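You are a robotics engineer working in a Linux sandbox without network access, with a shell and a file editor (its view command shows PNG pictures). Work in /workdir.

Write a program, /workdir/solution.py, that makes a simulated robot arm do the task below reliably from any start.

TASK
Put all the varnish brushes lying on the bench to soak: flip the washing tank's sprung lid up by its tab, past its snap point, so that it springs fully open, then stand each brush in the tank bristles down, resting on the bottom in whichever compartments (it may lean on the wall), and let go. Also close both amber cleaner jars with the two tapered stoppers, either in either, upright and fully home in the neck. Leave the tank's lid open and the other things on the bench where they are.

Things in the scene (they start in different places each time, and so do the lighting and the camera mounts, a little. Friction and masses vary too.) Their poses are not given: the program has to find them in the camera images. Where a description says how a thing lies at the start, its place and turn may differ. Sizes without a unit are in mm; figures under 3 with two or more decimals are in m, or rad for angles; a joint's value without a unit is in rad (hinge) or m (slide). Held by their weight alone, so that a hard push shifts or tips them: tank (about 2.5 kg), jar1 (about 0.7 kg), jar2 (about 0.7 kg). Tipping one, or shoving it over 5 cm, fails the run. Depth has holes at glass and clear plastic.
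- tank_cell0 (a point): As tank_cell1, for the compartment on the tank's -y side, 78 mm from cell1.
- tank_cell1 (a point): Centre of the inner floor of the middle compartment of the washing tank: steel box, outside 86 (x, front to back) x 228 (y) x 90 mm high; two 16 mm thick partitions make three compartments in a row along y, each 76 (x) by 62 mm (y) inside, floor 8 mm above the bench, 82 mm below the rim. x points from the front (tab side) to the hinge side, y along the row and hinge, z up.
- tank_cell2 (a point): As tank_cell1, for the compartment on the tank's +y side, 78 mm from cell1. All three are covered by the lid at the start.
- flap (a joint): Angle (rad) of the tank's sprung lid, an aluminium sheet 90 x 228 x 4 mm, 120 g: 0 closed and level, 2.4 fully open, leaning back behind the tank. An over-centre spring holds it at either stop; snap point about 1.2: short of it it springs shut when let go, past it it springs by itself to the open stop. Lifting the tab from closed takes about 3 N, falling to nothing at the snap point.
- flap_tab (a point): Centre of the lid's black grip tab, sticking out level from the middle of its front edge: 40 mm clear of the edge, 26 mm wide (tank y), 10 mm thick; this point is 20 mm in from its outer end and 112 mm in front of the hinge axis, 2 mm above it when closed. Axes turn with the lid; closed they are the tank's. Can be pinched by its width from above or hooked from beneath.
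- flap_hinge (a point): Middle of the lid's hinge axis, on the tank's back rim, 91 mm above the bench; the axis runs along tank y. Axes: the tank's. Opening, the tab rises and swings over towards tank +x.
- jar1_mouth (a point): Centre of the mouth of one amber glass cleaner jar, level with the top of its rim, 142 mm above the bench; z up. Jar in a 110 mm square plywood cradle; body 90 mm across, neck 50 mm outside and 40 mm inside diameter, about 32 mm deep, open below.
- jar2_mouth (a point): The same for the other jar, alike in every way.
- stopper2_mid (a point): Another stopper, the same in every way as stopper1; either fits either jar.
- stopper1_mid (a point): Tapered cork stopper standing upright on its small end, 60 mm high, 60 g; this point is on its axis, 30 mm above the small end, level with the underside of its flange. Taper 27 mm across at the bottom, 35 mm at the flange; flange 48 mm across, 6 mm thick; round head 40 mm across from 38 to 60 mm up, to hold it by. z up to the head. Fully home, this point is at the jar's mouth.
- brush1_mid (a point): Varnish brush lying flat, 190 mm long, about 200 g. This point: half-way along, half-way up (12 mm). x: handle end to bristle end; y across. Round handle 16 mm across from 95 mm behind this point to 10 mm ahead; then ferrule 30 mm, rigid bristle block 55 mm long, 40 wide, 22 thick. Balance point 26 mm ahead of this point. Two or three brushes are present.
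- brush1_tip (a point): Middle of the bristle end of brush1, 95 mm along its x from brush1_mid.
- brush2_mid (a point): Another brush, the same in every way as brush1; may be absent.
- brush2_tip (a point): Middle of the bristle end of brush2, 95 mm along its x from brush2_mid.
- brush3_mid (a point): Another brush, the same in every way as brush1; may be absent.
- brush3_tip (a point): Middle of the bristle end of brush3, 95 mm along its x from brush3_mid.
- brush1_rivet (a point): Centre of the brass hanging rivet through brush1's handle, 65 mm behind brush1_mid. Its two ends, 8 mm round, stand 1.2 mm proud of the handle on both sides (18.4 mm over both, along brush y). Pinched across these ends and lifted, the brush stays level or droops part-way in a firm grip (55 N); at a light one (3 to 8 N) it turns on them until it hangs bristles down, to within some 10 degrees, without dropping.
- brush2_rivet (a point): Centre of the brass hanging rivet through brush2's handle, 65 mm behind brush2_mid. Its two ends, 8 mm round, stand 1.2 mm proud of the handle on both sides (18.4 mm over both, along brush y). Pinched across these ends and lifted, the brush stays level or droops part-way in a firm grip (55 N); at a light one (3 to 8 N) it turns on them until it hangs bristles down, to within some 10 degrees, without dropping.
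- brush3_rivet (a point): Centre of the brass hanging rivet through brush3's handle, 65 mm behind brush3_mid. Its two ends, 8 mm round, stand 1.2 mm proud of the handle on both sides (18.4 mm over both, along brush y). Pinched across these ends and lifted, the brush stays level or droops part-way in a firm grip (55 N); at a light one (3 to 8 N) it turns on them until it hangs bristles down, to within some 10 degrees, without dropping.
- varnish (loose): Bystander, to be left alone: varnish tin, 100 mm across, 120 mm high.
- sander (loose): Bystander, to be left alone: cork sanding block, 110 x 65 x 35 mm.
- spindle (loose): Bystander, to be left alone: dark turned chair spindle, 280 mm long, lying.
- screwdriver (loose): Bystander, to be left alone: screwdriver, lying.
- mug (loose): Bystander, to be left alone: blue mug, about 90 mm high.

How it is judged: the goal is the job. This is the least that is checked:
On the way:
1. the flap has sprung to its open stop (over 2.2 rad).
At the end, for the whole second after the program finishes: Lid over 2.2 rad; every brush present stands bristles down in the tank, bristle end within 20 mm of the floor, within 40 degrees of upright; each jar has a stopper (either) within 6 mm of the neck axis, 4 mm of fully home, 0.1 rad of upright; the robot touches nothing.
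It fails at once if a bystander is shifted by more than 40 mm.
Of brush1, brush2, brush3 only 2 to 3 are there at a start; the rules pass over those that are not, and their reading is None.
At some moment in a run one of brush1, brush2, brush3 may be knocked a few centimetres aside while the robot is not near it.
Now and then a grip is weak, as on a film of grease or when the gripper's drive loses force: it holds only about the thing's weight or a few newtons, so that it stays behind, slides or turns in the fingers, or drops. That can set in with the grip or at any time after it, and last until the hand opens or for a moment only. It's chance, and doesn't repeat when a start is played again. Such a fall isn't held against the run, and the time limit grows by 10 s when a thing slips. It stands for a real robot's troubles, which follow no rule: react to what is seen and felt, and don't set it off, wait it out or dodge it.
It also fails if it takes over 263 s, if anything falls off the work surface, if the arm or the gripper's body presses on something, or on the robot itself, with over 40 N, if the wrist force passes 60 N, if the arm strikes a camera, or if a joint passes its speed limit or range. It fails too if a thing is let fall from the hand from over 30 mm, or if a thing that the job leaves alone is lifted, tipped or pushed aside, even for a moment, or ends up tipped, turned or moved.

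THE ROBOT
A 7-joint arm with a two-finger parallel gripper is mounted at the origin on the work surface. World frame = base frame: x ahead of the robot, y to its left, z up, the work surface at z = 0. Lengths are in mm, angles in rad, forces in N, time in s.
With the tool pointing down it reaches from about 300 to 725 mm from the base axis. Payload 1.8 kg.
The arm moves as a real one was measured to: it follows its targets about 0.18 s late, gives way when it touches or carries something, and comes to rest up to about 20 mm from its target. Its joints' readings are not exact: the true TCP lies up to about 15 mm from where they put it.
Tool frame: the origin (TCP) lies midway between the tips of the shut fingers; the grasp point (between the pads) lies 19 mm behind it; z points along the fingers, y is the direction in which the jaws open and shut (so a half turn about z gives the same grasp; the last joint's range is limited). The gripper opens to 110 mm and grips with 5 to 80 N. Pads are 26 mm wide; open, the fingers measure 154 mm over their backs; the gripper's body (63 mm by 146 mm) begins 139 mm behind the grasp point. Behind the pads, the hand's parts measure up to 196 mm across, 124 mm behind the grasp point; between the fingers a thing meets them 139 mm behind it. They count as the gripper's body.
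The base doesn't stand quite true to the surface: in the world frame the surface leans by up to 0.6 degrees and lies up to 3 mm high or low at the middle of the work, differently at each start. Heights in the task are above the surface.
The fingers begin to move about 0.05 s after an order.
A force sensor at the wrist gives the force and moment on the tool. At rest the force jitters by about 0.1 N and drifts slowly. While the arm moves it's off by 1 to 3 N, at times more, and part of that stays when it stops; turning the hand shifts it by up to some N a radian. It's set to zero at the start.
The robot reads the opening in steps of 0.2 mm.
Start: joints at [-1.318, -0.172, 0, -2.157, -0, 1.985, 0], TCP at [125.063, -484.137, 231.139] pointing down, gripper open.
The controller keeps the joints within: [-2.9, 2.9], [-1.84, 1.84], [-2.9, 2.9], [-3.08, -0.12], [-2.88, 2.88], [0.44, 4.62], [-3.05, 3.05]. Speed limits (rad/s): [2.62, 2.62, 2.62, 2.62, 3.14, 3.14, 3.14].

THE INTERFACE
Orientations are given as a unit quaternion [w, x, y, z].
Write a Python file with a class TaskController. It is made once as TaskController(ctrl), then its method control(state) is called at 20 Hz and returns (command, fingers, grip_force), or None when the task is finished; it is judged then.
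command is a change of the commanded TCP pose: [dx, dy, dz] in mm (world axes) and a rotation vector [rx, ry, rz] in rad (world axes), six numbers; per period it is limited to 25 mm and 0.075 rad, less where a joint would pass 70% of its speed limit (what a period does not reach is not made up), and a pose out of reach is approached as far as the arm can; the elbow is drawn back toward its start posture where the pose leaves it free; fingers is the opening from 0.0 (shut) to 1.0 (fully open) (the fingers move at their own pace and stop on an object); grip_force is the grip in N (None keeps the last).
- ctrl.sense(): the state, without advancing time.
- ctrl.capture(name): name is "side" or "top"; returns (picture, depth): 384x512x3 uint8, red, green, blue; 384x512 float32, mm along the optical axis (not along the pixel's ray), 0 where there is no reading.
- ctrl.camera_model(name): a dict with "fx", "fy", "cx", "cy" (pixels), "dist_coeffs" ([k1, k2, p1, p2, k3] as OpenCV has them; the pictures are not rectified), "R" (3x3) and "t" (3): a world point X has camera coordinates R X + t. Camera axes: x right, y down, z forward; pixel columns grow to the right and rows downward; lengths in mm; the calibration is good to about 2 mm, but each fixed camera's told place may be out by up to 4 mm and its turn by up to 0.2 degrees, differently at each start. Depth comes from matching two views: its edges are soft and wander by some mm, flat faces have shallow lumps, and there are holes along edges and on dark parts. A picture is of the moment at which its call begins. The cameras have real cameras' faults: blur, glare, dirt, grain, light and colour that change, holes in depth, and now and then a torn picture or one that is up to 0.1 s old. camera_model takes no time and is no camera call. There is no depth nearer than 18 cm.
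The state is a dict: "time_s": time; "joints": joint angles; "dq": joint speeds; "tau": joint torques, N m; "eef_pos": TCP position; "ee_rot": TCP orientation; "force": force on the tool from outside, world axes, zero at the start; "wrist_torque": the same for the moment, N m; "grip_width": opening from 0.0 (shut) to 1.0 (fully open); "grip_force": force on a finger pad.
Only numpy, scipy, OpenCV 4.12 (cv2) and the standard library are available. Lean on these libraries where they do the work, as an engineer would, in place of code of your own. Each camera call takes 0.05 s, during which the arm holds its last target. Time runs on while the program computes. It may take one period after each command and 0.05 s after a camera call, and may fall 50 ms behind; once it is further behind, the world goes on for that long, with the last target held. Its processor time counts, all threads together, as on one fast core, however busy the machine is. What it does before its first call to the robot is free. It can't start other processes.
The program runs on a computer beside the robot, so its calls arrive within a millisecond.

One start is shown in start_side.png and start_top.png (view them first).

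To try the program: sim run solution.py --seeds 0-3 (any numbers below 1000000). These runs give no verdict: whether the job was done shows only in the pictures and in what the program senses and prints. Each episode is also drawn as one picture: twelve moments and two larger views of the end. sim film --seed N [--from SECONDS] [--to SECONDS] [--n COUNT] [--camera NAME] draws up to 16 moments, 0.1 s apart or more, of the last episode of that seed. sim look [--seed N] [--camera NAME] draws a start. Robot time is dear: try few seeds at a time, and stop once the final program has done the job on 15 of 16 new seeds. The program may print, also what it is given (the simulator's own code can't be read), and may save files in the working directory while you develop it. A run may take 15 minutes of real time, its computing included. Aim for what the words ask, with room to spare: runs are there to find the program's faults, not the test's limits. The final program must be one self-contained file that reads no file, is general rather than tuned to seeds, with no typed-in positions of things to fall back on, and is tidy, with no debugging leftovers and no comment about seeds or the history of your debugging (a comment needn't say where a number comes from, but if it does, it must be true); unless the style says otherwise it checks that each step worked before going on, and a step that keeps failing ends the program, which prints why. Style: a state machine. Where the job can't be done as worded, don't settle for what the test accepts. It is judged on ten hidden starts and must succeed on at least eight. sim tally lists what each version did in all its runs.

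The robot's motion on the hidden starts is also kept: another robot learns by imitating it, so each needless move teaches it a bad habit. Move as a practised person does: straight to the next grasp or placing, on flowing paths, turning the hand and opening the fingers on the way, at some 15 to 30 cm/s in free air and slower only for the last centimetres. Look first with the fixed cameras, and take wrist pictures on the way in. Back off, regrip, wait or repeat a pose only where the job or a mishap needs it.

View /workdir/start_side.png

View /workdir/start_top.png

```bash
cd /workdir; ls -la; sim --help; sim run --help; sim look --help; sim film --help; nproc; python3 -V; python3 -c "import matplotlib"
```

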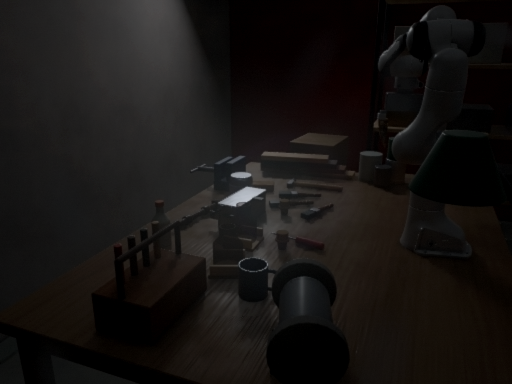

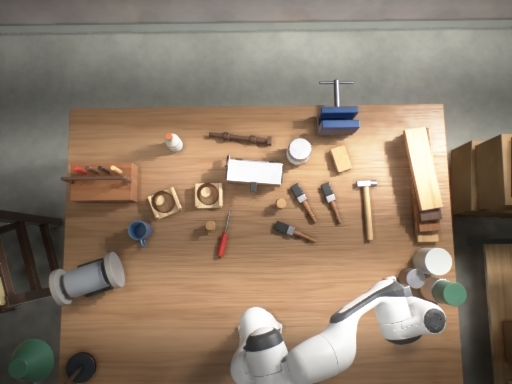

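```text
total 400
drwxr-xr-x  3 agent agent   4096 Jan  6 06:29 .
drwxr-xr-x 23 root  root    4096 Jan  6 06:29 ..
drwxr-xr-x  2 agent agent   4096 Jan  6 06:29 pics
-rw-r--r--  1 agent agent 185928 Jan  1  1970 start_side.png
-rw-r--r--  1 agent agent 206816 Jan  1  1970 start_top.png
usage: sim [-h] {run,look,film,tally} ...

positional arguments:
  {run,look,film,tally}

options:
  -h, --help            show this help message and exit
usage: sim run [-h] [--seeds SEEDS] [--film] program

positional arguments:
  program

options:
  -h, --help     show this help message and exit
  --seeds SEEDS
  --film
usage: sim look [-h] [--seed SEED] [--camera CAMERA]

options:
  -h, --help       show this help message and exit
  --seed SEED
  --camera CAMERA
usage: sim film [-h] [--seed SEED] [--from START] [--to STOP] [--n N]
                [--camera CAMERA]

options:
  -h, --help       show this help message and exit
  --seed SEED
  --from START
  --to STOP
  --n N
  --camera CAMERA
4
Python 3.13.15
Traceback (most recent call last):
  File "<string>", line 1, in <module>
    import matplotlib
ModuleNotFoundError: No module named 'matplotlib'
```

```bash
cd /workdir; mkdir -p dev data; cat > dev/probe.py <<'E'
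import numpy as np, pickle, glob, time
class TaskController:
    def __init__(s, ctrl):
        s.c=ctrl
    def control(s, st):
        d={'st':st}
        for n in ('top','side'):
            d[n]=[s.c.capture(n) for _ in range(6)]
            d[n+'_m']=s.c.camera_model(n)
        k=len(glob.glob('/workdir/data/p*.pkl'))
        pickle.dump(d,open('/workdir/data/p%03d.pkl'%k,'wb'))
        print(k, st, d['top_m'], d['side_m'])
        return None
E
time sim run dev/probe.py --seeds 0; ls pics data
```

```text
seed 0: ran (1.95 s, 0.05 s of it while the program computed)
  peaks (forces smoothed over 0.04 s; joint_speed as a share of its limit): {'wrist_N': 0.07, 'joint_speed': 0.0}
  printed:
    0 {'time_s': 0.0, 'joints': array([-1.31800804e+00, -1.72924386e-01,  1.51564203e-05, -2.16018743e+00,
           -1.60202673e-07,  1.98522627e+00,  1.51175890e-05]), 'dq': array([-0.00103844,  0.00015075, -0.00077989,  0.00063447,  0.00058227,
            0.00152569, -0.00121646]), 'tau': array([-6.14082182e-02, -2.69874349e+01, -2.20733703e-01,  2.54870131e+01,
            7.61809833e-01,  2.73481077e+00,  1.95151423e-02]), 'eef_pos': array([ 124.74379514, -482.88659041,  230.11191753]), 'ee_rot': array([-6.22486584e-04,  7.90602044e-01, -6.12329463e-01, -8.05990535e-04]), 'force': array([0., 0., 0.]), 'wrist_torque': array([-0.00312758, -0.00202303, -0.00470438]), 'grip_force': 0.0, 'grip_width': 1.0} {'fx': 428.85600000000005, 'fy': 428.85600000000005, 'cx': 255.5, 'cy': 191.5, 'dist_coeffs': array([0., 0., 0., 0., 0.]), 'R': array([[-0.00590636, -0.99997086, -0.0048377 ],
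           [-0.99085308,  0.00650459, -0.1347882 ],
           [ 0.13481574,  0.00399734, -0.99086262]]), 't': array([  17.03002765,  600.00036831, 1788.30359666])} {'fx': 430.07200000000006, 'fy': 430.07200000000006, 'cx': 255.5, 'cy': 191.5, 'dist_coeffs': array([0., 0., 0., 0., 0.]), 'R': array([[-0.9245766 , -0.38070347,  0.01493264],
           [-0.13362351,  0.28731554, -0.94846958],
           [ 0.35679528, -0.87892812, -0.31651616]]), 't': array([ 551.90896837,  175.42864912, 1446.34207859])}
1 run
data:
p000.pkl

pics:

real	0m20.496s
user	0m0.039s
sys	0m0.013s
```

```bash
cd /workdir; time sim run dev/probe.py --seeds 1-11 | grep -v '^ ' ; ls pics data; sim look --seed 0 --camera wrist; sim look --seed 0
```

```text
seed 1: ran (1.95 s, 0.05 s of it while the program computed)
seed 2: ran (1.95 s, 0.05 s of it while the program computed)
seed 3: ran (1.9 s)
seed 4: ran (1.9 s)
seed 5: ran (1.9 s)
seed 6: ran (1.9 s)
seed 7: ran (1.9 s)
seed 8: ran (1.9 s)
seed 9: ran (1.9 s)
seed 10: ran (1.9 s)
seed 11: ran (1.9 s)
11 run
data:
p000.pkl
p001.pkl
p002.pkl
p003.pkl
p004.pkl
p005.pkl
p006.pkl
p007.pkl
p008.pkl
p009.pkl
p010.pkl
p011.pkl

pics:
picture: /workdir/pics/look_2.png

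real	0m44.567s
user	0m0.043s
sys	0m0.016s
refused: cameras: side, top
```

```bash
cd /workdir; cat > dev/v1.py <<'E'
import pickle,numpy as np,cv2
ims=[]
for k in range(12):
    d=pickle.load(open('data/p%03d.pkl'%k,'rb'))
    ims.append(cv2.resize(d['top'][0][0][100:300,110:400,::-1],None,fx=2.2,fy=2.2,interpolation=cv2.INTER_CUBIC))
    m=d['top_m'];s=d['side_m']
    print(k,m['fx'],m['dist_coeffs'],(-m['R'].T@m['t']).round(),s['fx'],s['dist_coeffs'],(-s['R'].T@s['t']).round())
cv2.imwrite('pics/a.png',np.vstack([np.hstack(ims[i*3:i*3+3]) for i in range(4)]))
ims=[]
for k in range(12):
    d=pickle.load(open('data/p%03d.pkl'%k,'rb'))
    ims.append(cv2.resize(d['side'][0][0][120:320,120:410,::-1],None,fx=2.2,fy=2.2,interpolation=cv2.INTER_CUBIC))
cv2.imwrite('pics/b.png',np.vstack([np.hstack(ims[i*3:i*3+3]) for i in range(4)]))
E
python3 dev/v1.py
```

View /workdir/pics/a.png

View /workdir/pics/b.png

```text
0 428.85600000000005 [0. 0. 0. 0. 0.] [ 354.    6. 1853.] 430.07200000000006 [0. 0. 0. 0. 0.] [  18. 1431.  616.]
1 428.85600000000005 [0. 0. 0. 0. 0.] [ 342.   22. 1873.] 430.07200000000006 [0. 0. 0. 0. 0.] [  -9. 1455.  601.]
2 428.85600000000005 [0. 0. 0. 0. 0.] [ 354.   27. 1875.] 430.07200000000006 [0. 0. 0. 0. 0.] [  22. 1449.  623.]
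3 428.85600000000005 [0. 0. 0. 0. 0.] [ 345.   31. 1875.] 430.07200000000006 [0. 0. 0. 0. 0.] [  12. 1447.  649.]
4 428.85600000000005 [0. 0. 0. 0. 0.] [ 350.   17. 1882.] 430.07200000000006 [0. 0. 0. 0. 0.] [  37. 1424.  638.]
5 428.85600000000005 [0. 0. 0. 0. 0.] [ 388.    9. 1869.] 430.07200000000006 [0. 0. 0. 0. 0.] [  23. 1432.  626.]
6 428.85600000000005 [0. 0. 0. 0. 0.] [ 347.   23. 1863.] 430.07200000000006 [0. 0. 0. 0. 0.] [1.00e+00 1.44e+03 6.35e+02]
7 428.85600000000005 [0. 0. 0. 0. 0.] [ 376.   38. 1868.] 430.07200000000006 [0. 0. 0. 0. 0.] [  35. 1438.  643.]
8 428.85600000000005 [0. 0. 0. 0. 0.] [ 327.    3. 1857.] 430.07200000000006 [0. 0. 0. 0. 0.] [  -3. 1424.  635.]
9 428.85600000000005 [0. 0. 0. 0. 0.] [ 359.   32. 1877.] 430.07200000000006 [0. 0. 0. 0. 0.] [  35. 1452.  627.]
10 428.85600000000005 [0. 0. 0. 0. 0.] [ 387.   11. 1886.] 430.07200000000006 [0. 0. 0. 0. 0.] [  39. 1449.  654.]
11 428.85600000000005 [0. 0. 0. 0. 0.] [ 338.   25. 1879.] 430.07200000000006 [0. 0. 0. 0. 0.] [  21. 1435.  636.]
```

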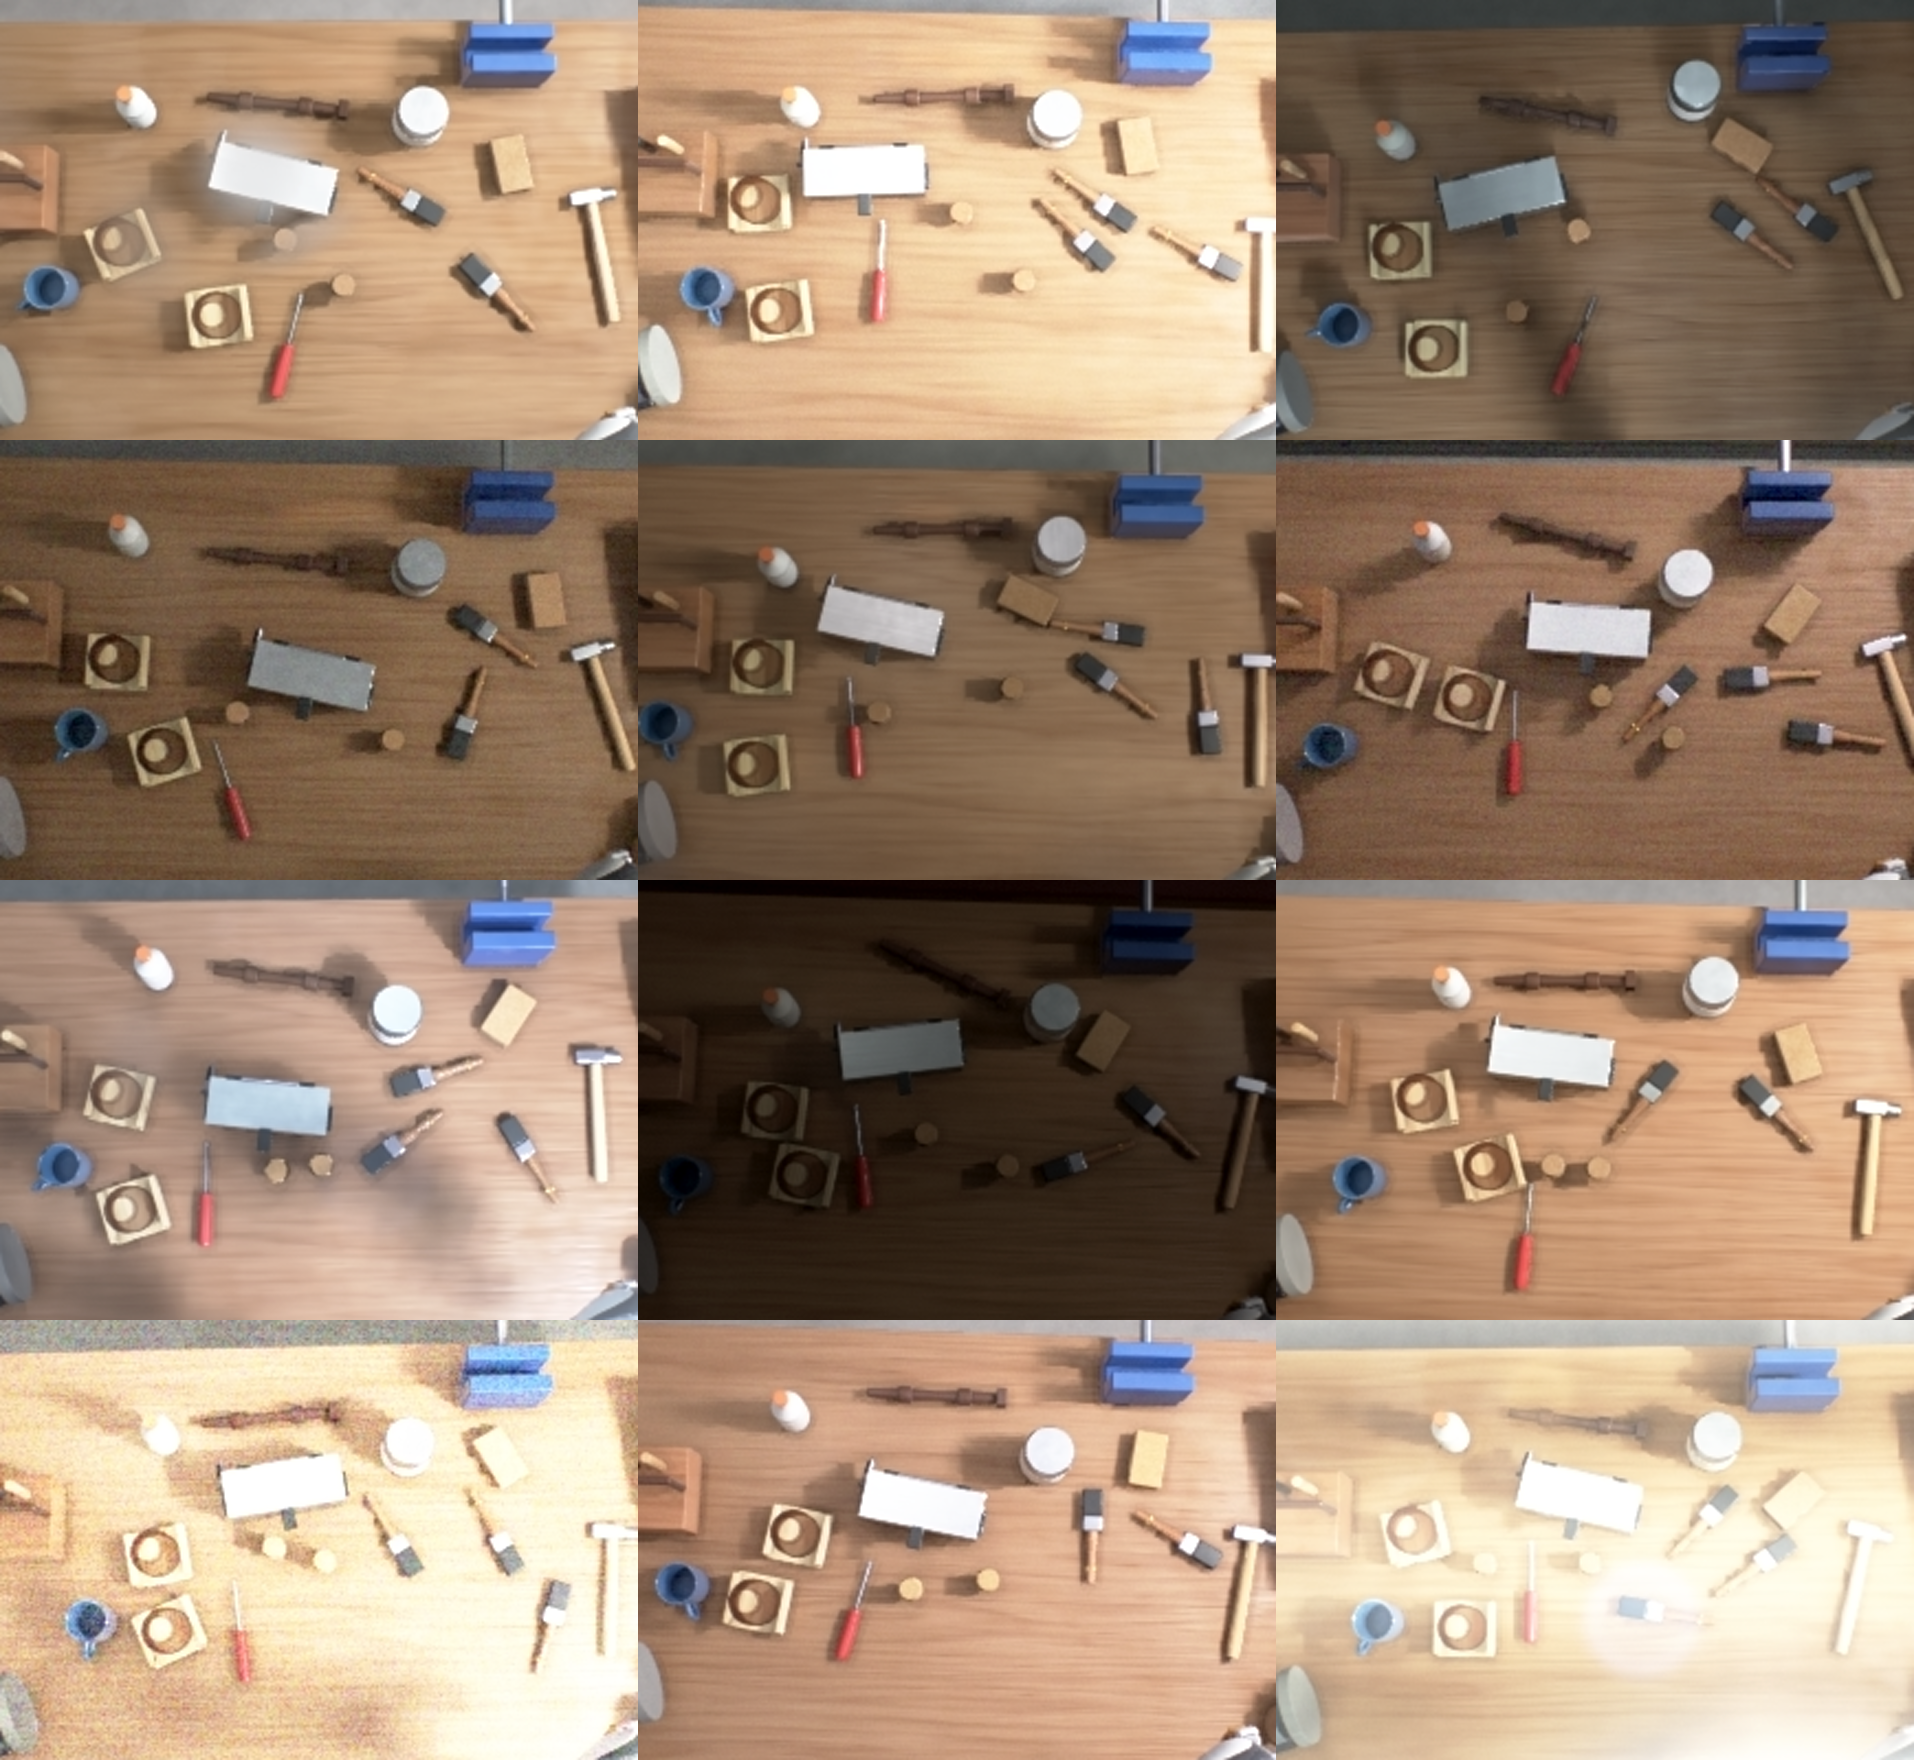

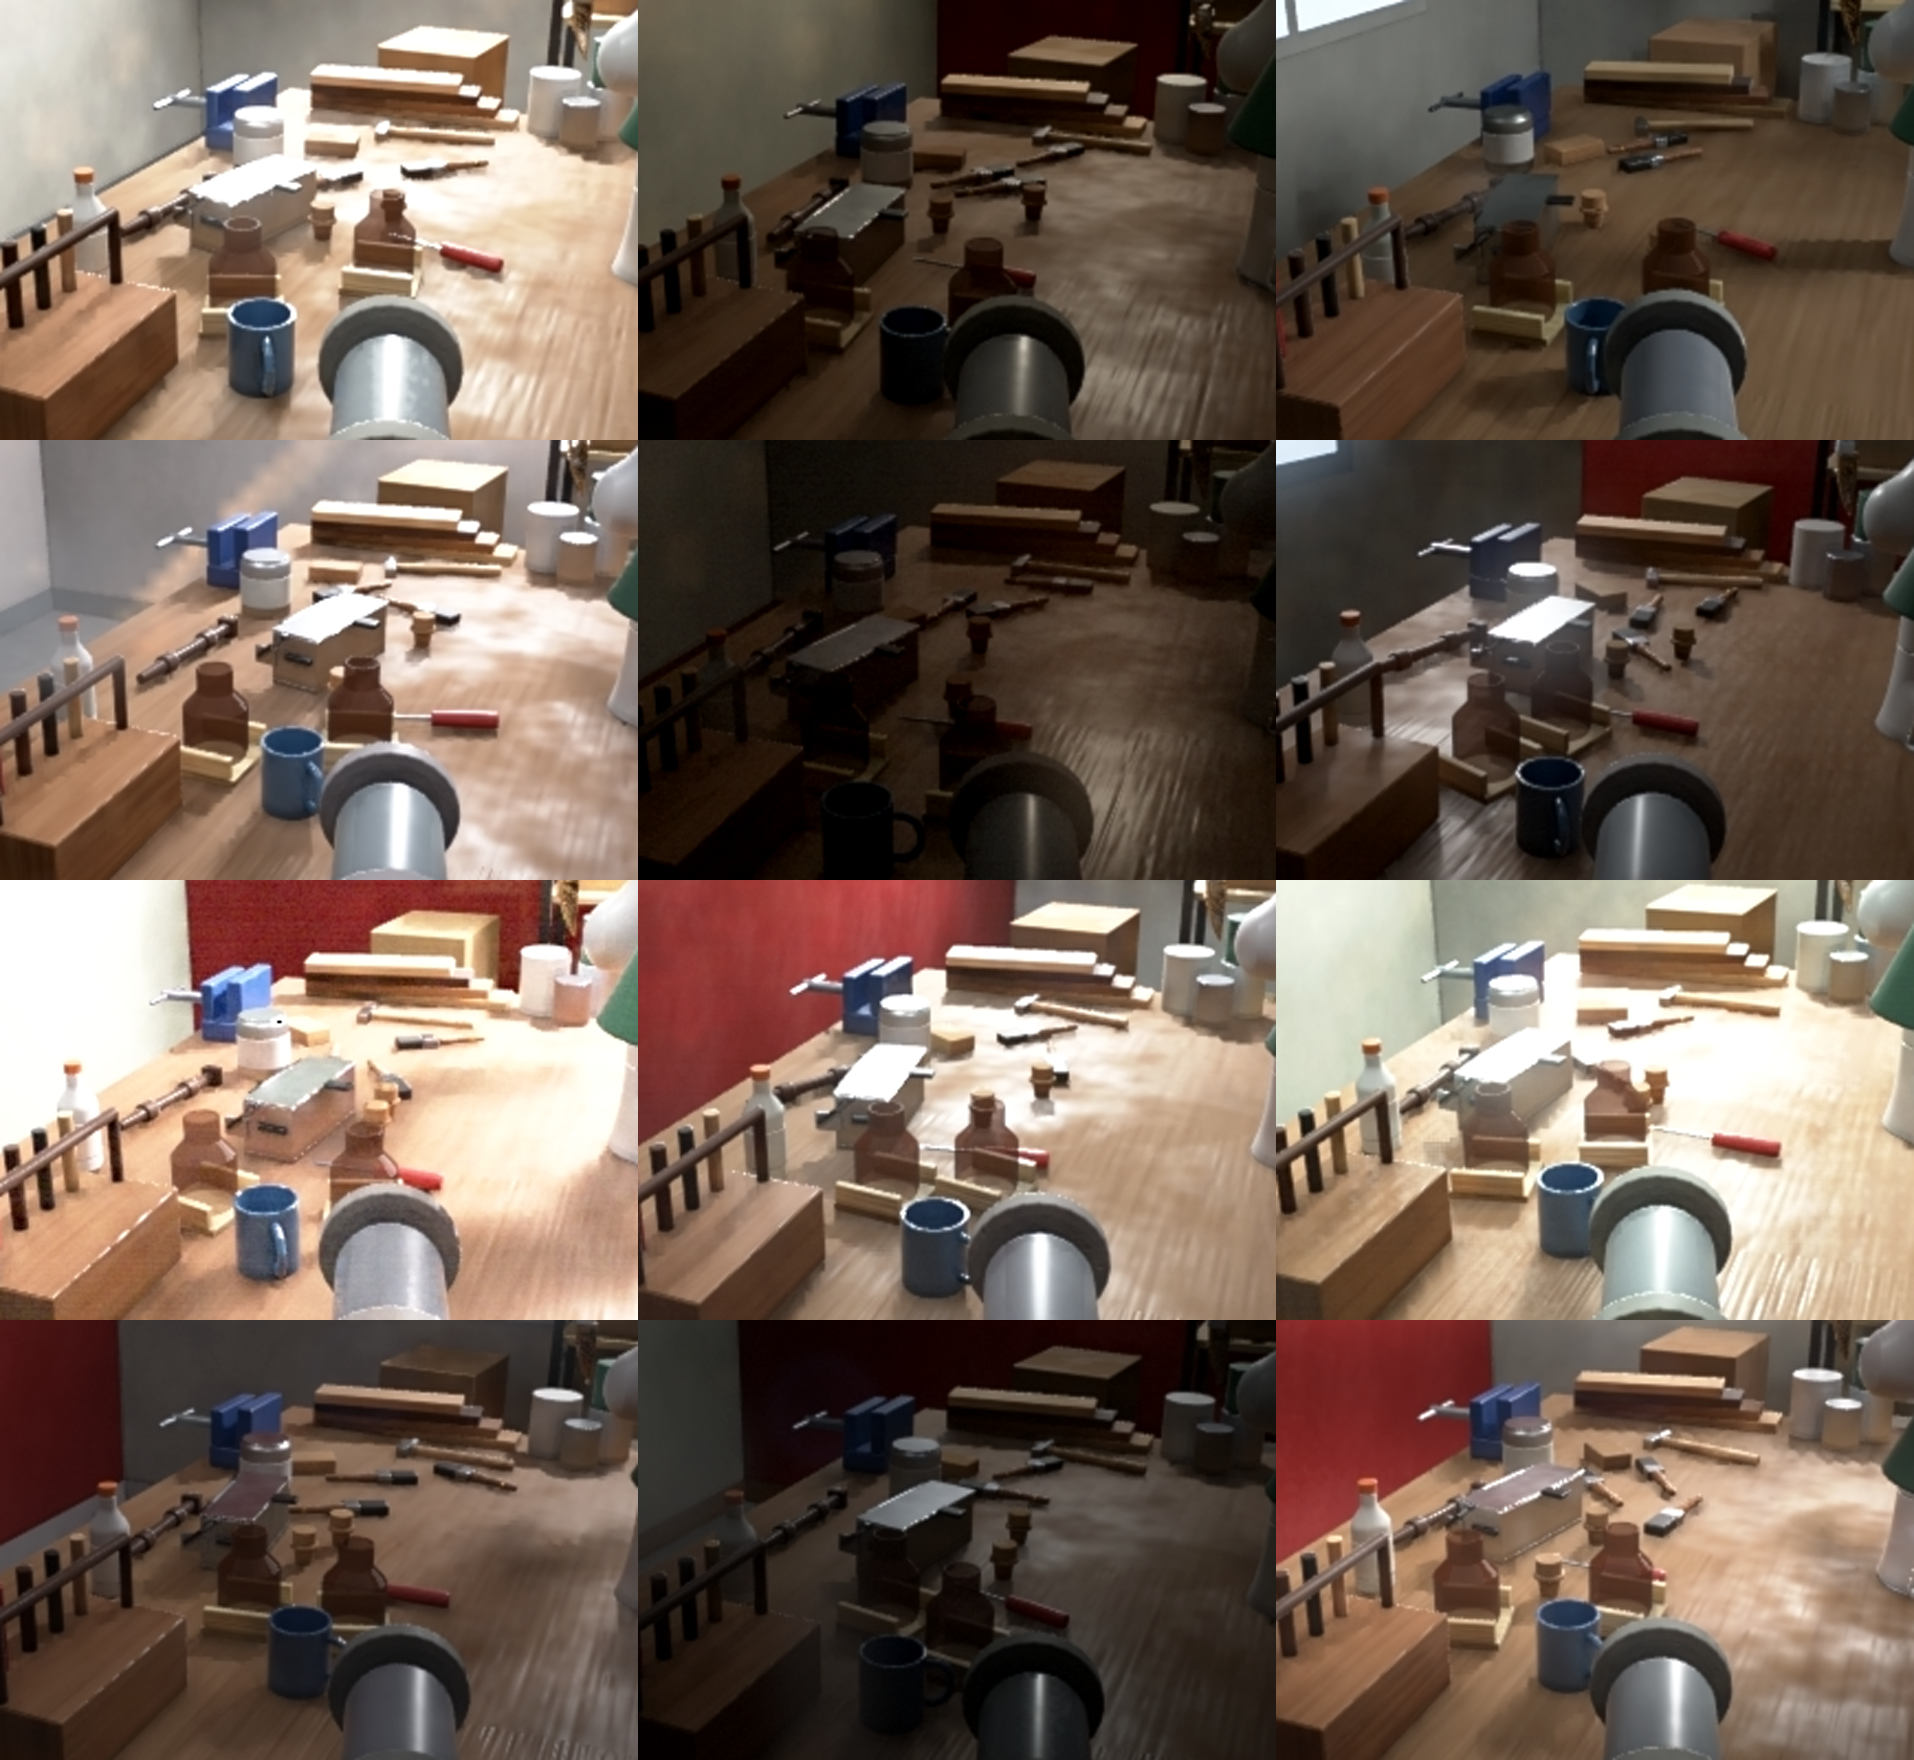

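```bash
cd /workdir; cat > dev/v2.py <<'E'
import pickle,numpy as np,cv2
def cloud(dep,m):
    v,u=np.mgrid[:384,:512]
    P=np.stack([(u-m['cx'])/m['fx']*dep,(v-m['cy'])/m['fy']*dep,dep],-1)
    return (P-m['t'])@m['R']
def col(z,ok,lo=-15,hi=130):
    c=cv2.applyColorMap((np.clip((z-lo)/(hi-lo),0,1)*255).astype(np.uint8),cv2.COLORMAP_TURBO);c[~ok]=0;return c
rows=[]
for k in (0,7,9,11):
    d=pickle.load(open('data/p%03d.pkl'%k,'rb'))
    D=np.array([x[1] for x in d['top']]);D[D==0]=np.nan
    Dm=np.nan_to_num(np.nanmedian(D,0))
    r=[]
    for dep in (d['top'][0][1],Dm):
        z=cloud(dep,d['top_m'])[...,2]
        r.append(cv2.resize(col(z,dep>0)[120:280,125:380],None,fx=2.6,fy=2.6,interpolation=0))
        print(k,z[250:280,250:330].mean(),z[250:280,250:330].std())
    dep=d['side'][0][1];z=cloud(dep,d['side_m'])[...,2]
    r.append(cv2.resize(col(z,dep>0)[150:310,140:395],None,fx=2.6,fy=2.6,interpolation=0))
    rows.append(np.hstack(r))
cv2.imwrite('pics/a.png',np.vstack(rows))
E
python3 dev/v2.py 2>/dev/null
```

View /workdir/pics/a.png

```text
0 8.71625494151579 92.47830079265529
0 4.194765279512821 2.9589947550785167
7 6.931223059895783 107.74037194704222
7 0.9587197430638787 3.2691024592467364
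9 16.36360873386798 152.5519066039627
9 3.532069595899747 2.9555886484923377
11 6.411668533525236 121.24688474451916
11 -1.8472478665432277 2.830880329506192
```

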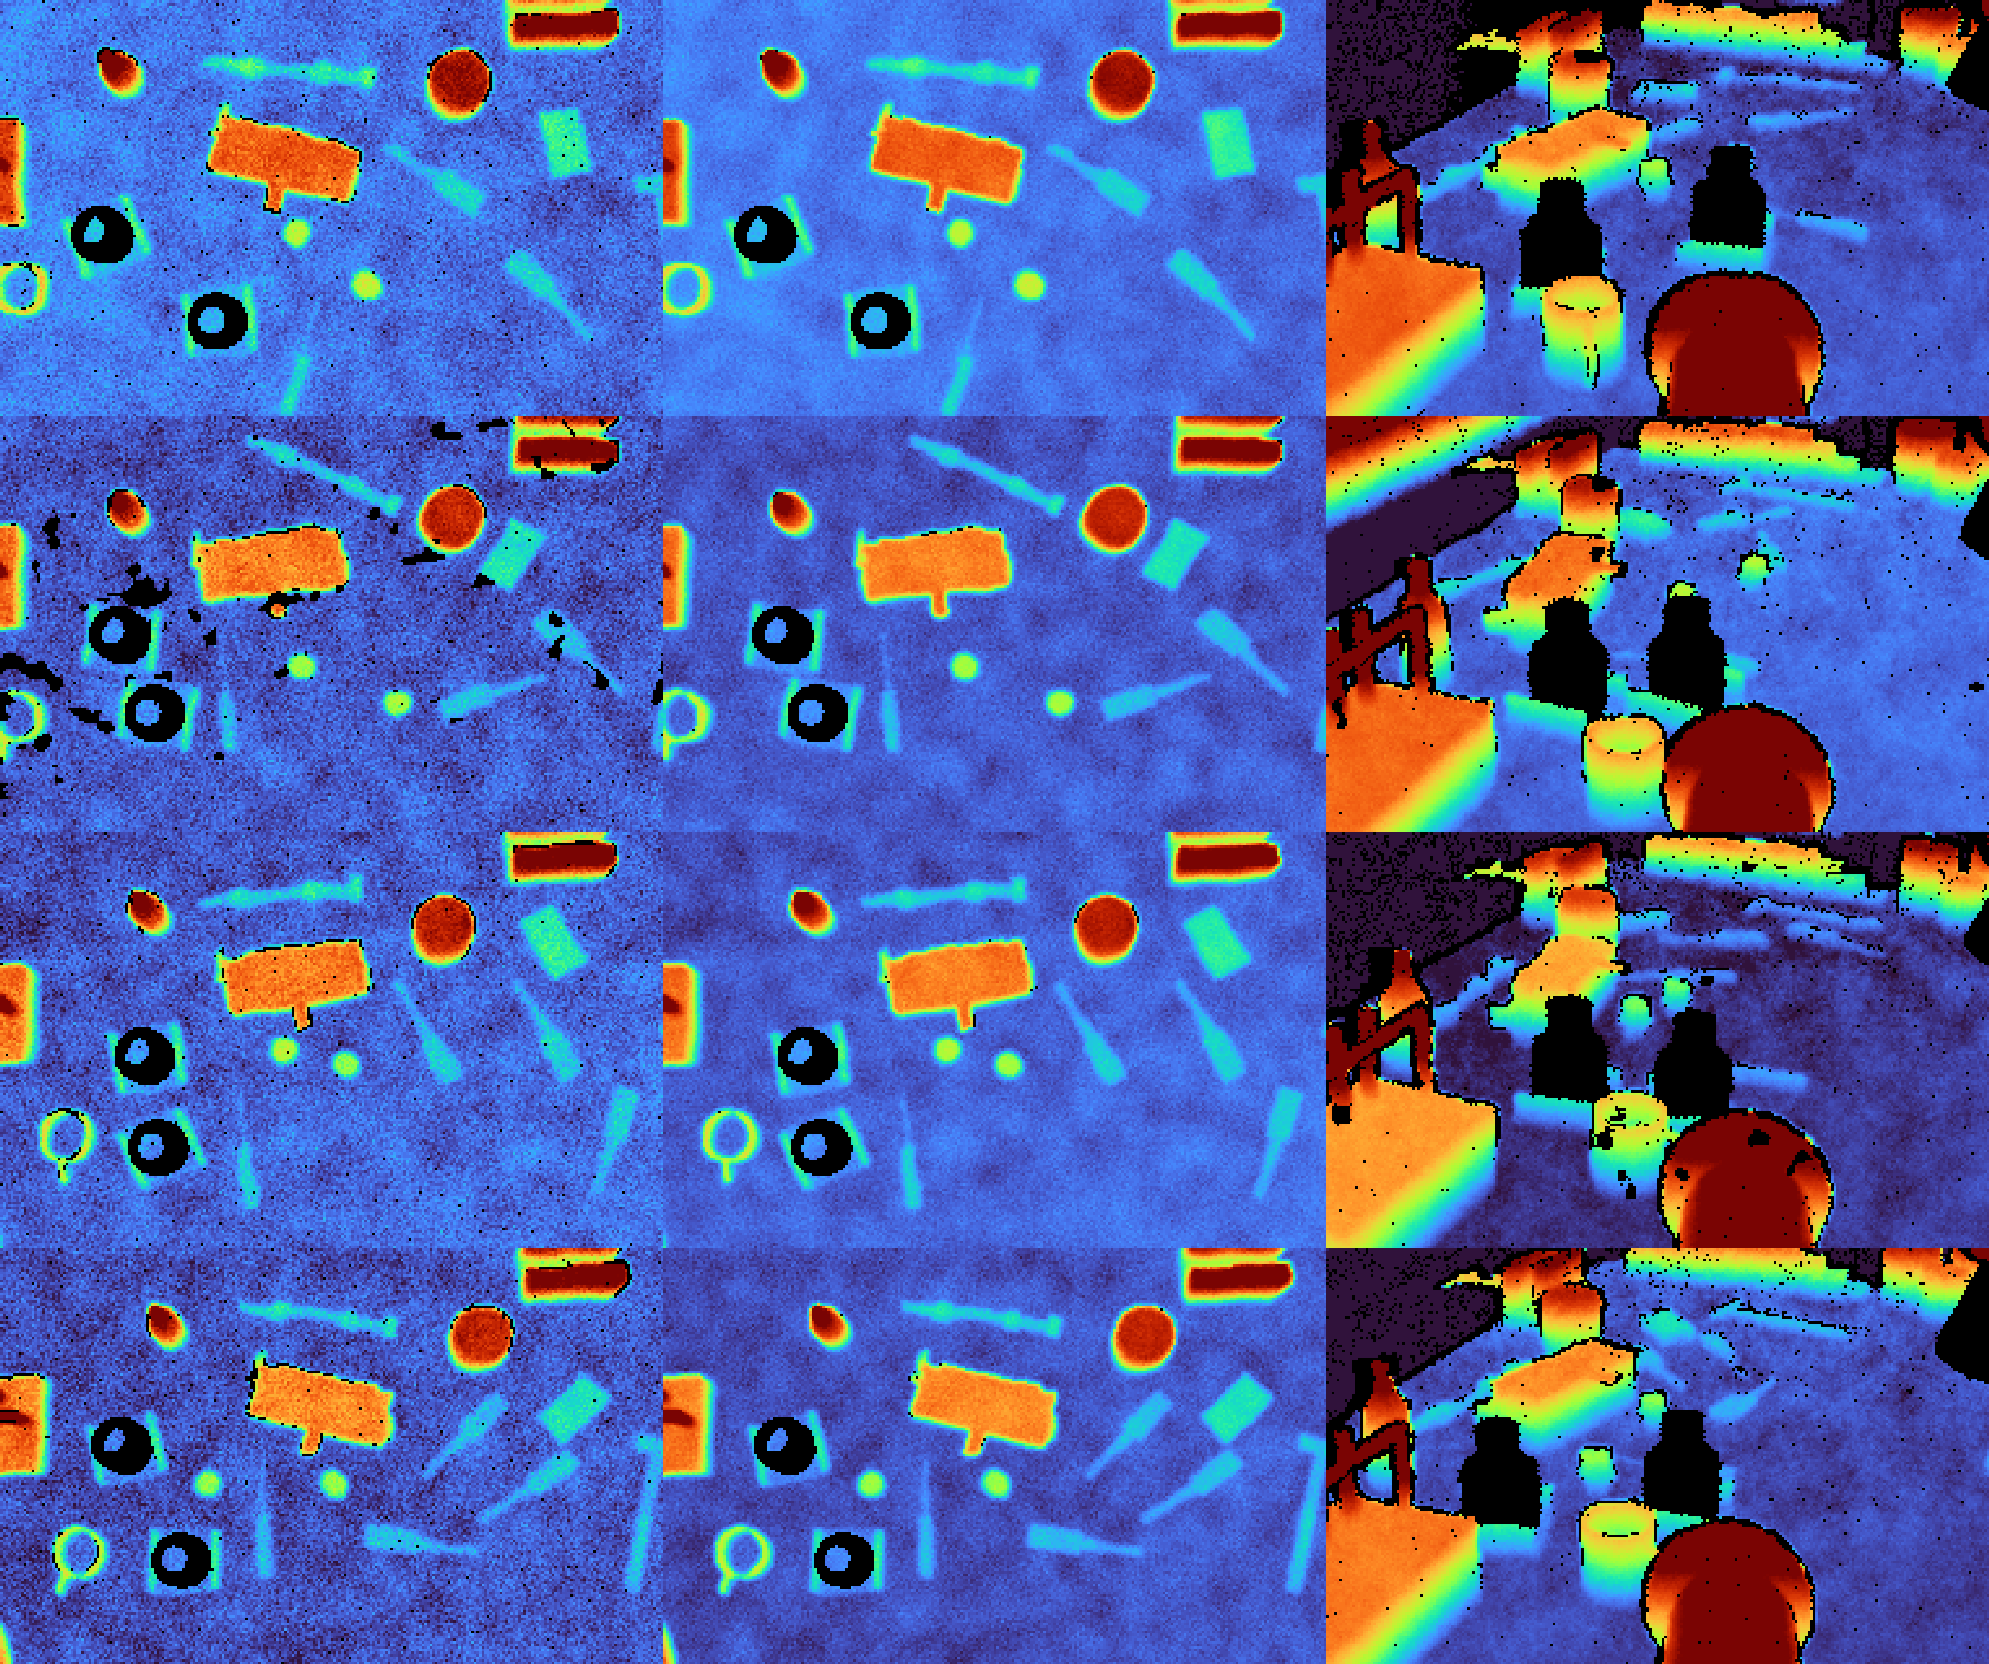

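```bash
cd /workdir; cat > dev/explore.py <<'E'
import numpy as np, pickle, glob
from scipy.spatial.transform import Rotation as Rot
def down(yaw): return Rot.from_euler('z',yaw)*Rot.from_euler('x',np.pi)
class TaskController:
    def __init__(s, ctrl):
        s.c=ctrl; s.log=[]; s.shots=[]; s.g=s.run(); s.p=None
    def shot(s,n=3):
        s.shots.append(dict(st=s.c.sense(),top=[s.c.capture('top') for _ in range(n)],side=[s.c.capture('side') for _ in range(n)]))
    def run(s):
        st=s.st; s.p=st['eef_pos'].copy(); s.R=Rot.from_quat(st['ee_rot'],scalar_first=True)
        s.shot()
        for p,yaw,f in [((450,-300,200),-0.8,.5),((520,0,200),0,.5),((450,0,200),1.2,.5),((450,0,200),-1.57,.2),((450,280,220),0,1.),((600,250,220),1.,.4),((330,0,60),0,.4),((550,-300,160),0,.4)]:
            p=np.array(p,float);p0=s.p.copy();R0=s.R;rv=(down(yaw)*R0.inv()).as_rotvec()
            T=max(np.linalg.norm(p-p0)/180,np.linalg.norm(rv)/0.7,1);n=int(T*20)
            for i in range(1,n+25):
                u=min(i/n,1);w=u*u*(3-2*u)
                pn=p0+w*(p-p0);Rn=Rot.from_rotvec(w*rv)*R0
                c=np.r_[pn-s.p,(Rn*s.R.inv()).as_rotvec()];s.p=pn;s.R=Rn
                yield c,f,20
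            s.shot()
    def control(s, st):
        s.st=st
        if s.p is not None: s.log.append((st,s.p.copy(),s.R.as_quat()))
        r=next(s.g,None)
        if r is None:
            k=len(glob.glob('/workdir/data/e*.pkl'))
            pickle.dump(dict(log=s.log,shots=s.shots,top_m=s.c.camera_model('top'),side_m=s.c.camera_model('side')),open('/workdir/data/e%03d.pkl'%k,'wb'))
        return r
E
time sim run dev/explore.py --seeds 0; ls pics
```

```text
seed 0: stopped at 29.60 s: the program stopped with an error, or used up its computing time (29.6 s)
  peaks (forces smoothed over 0.04 s; joint_speed as a share of its limit): {'wrist_N': 1.05, 'joint_speed': 0.39}
  printed:
    Traceback (most recent call last):
      File "/workdir/dev/explore.py", line 27, in control
        pickle.dump(dict(log=s.log,shots=s.shots,top_m=s.c.camera_model('top'),side_m=s.c.camera_model('side')),open('/workdir/data/e%03d.pkl'%k,'wb'))
        ~~~~~~~~~~~^^^^^^^^^^^^^^^^^^^^^^^^^^^^^^^^^^^^^^^^^^^^^^^^^^^^^^^^^^^^^^^^^^^^^^^^^^^^^^^^^^^^^^^^^^^^^^^^^^^^^^^^^^^^^^^^^^^^^^^^^^^^^^^^^^^^
    OSError: [Errno 27] File too large
seed 0 drawn, picture: /workdir/pics/film_13_0.png
1 run
a.png
b.png
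film_13_0.png
look_2.png

real	0m59.679s
user	0m0.043s
sys	0m0.030s
```

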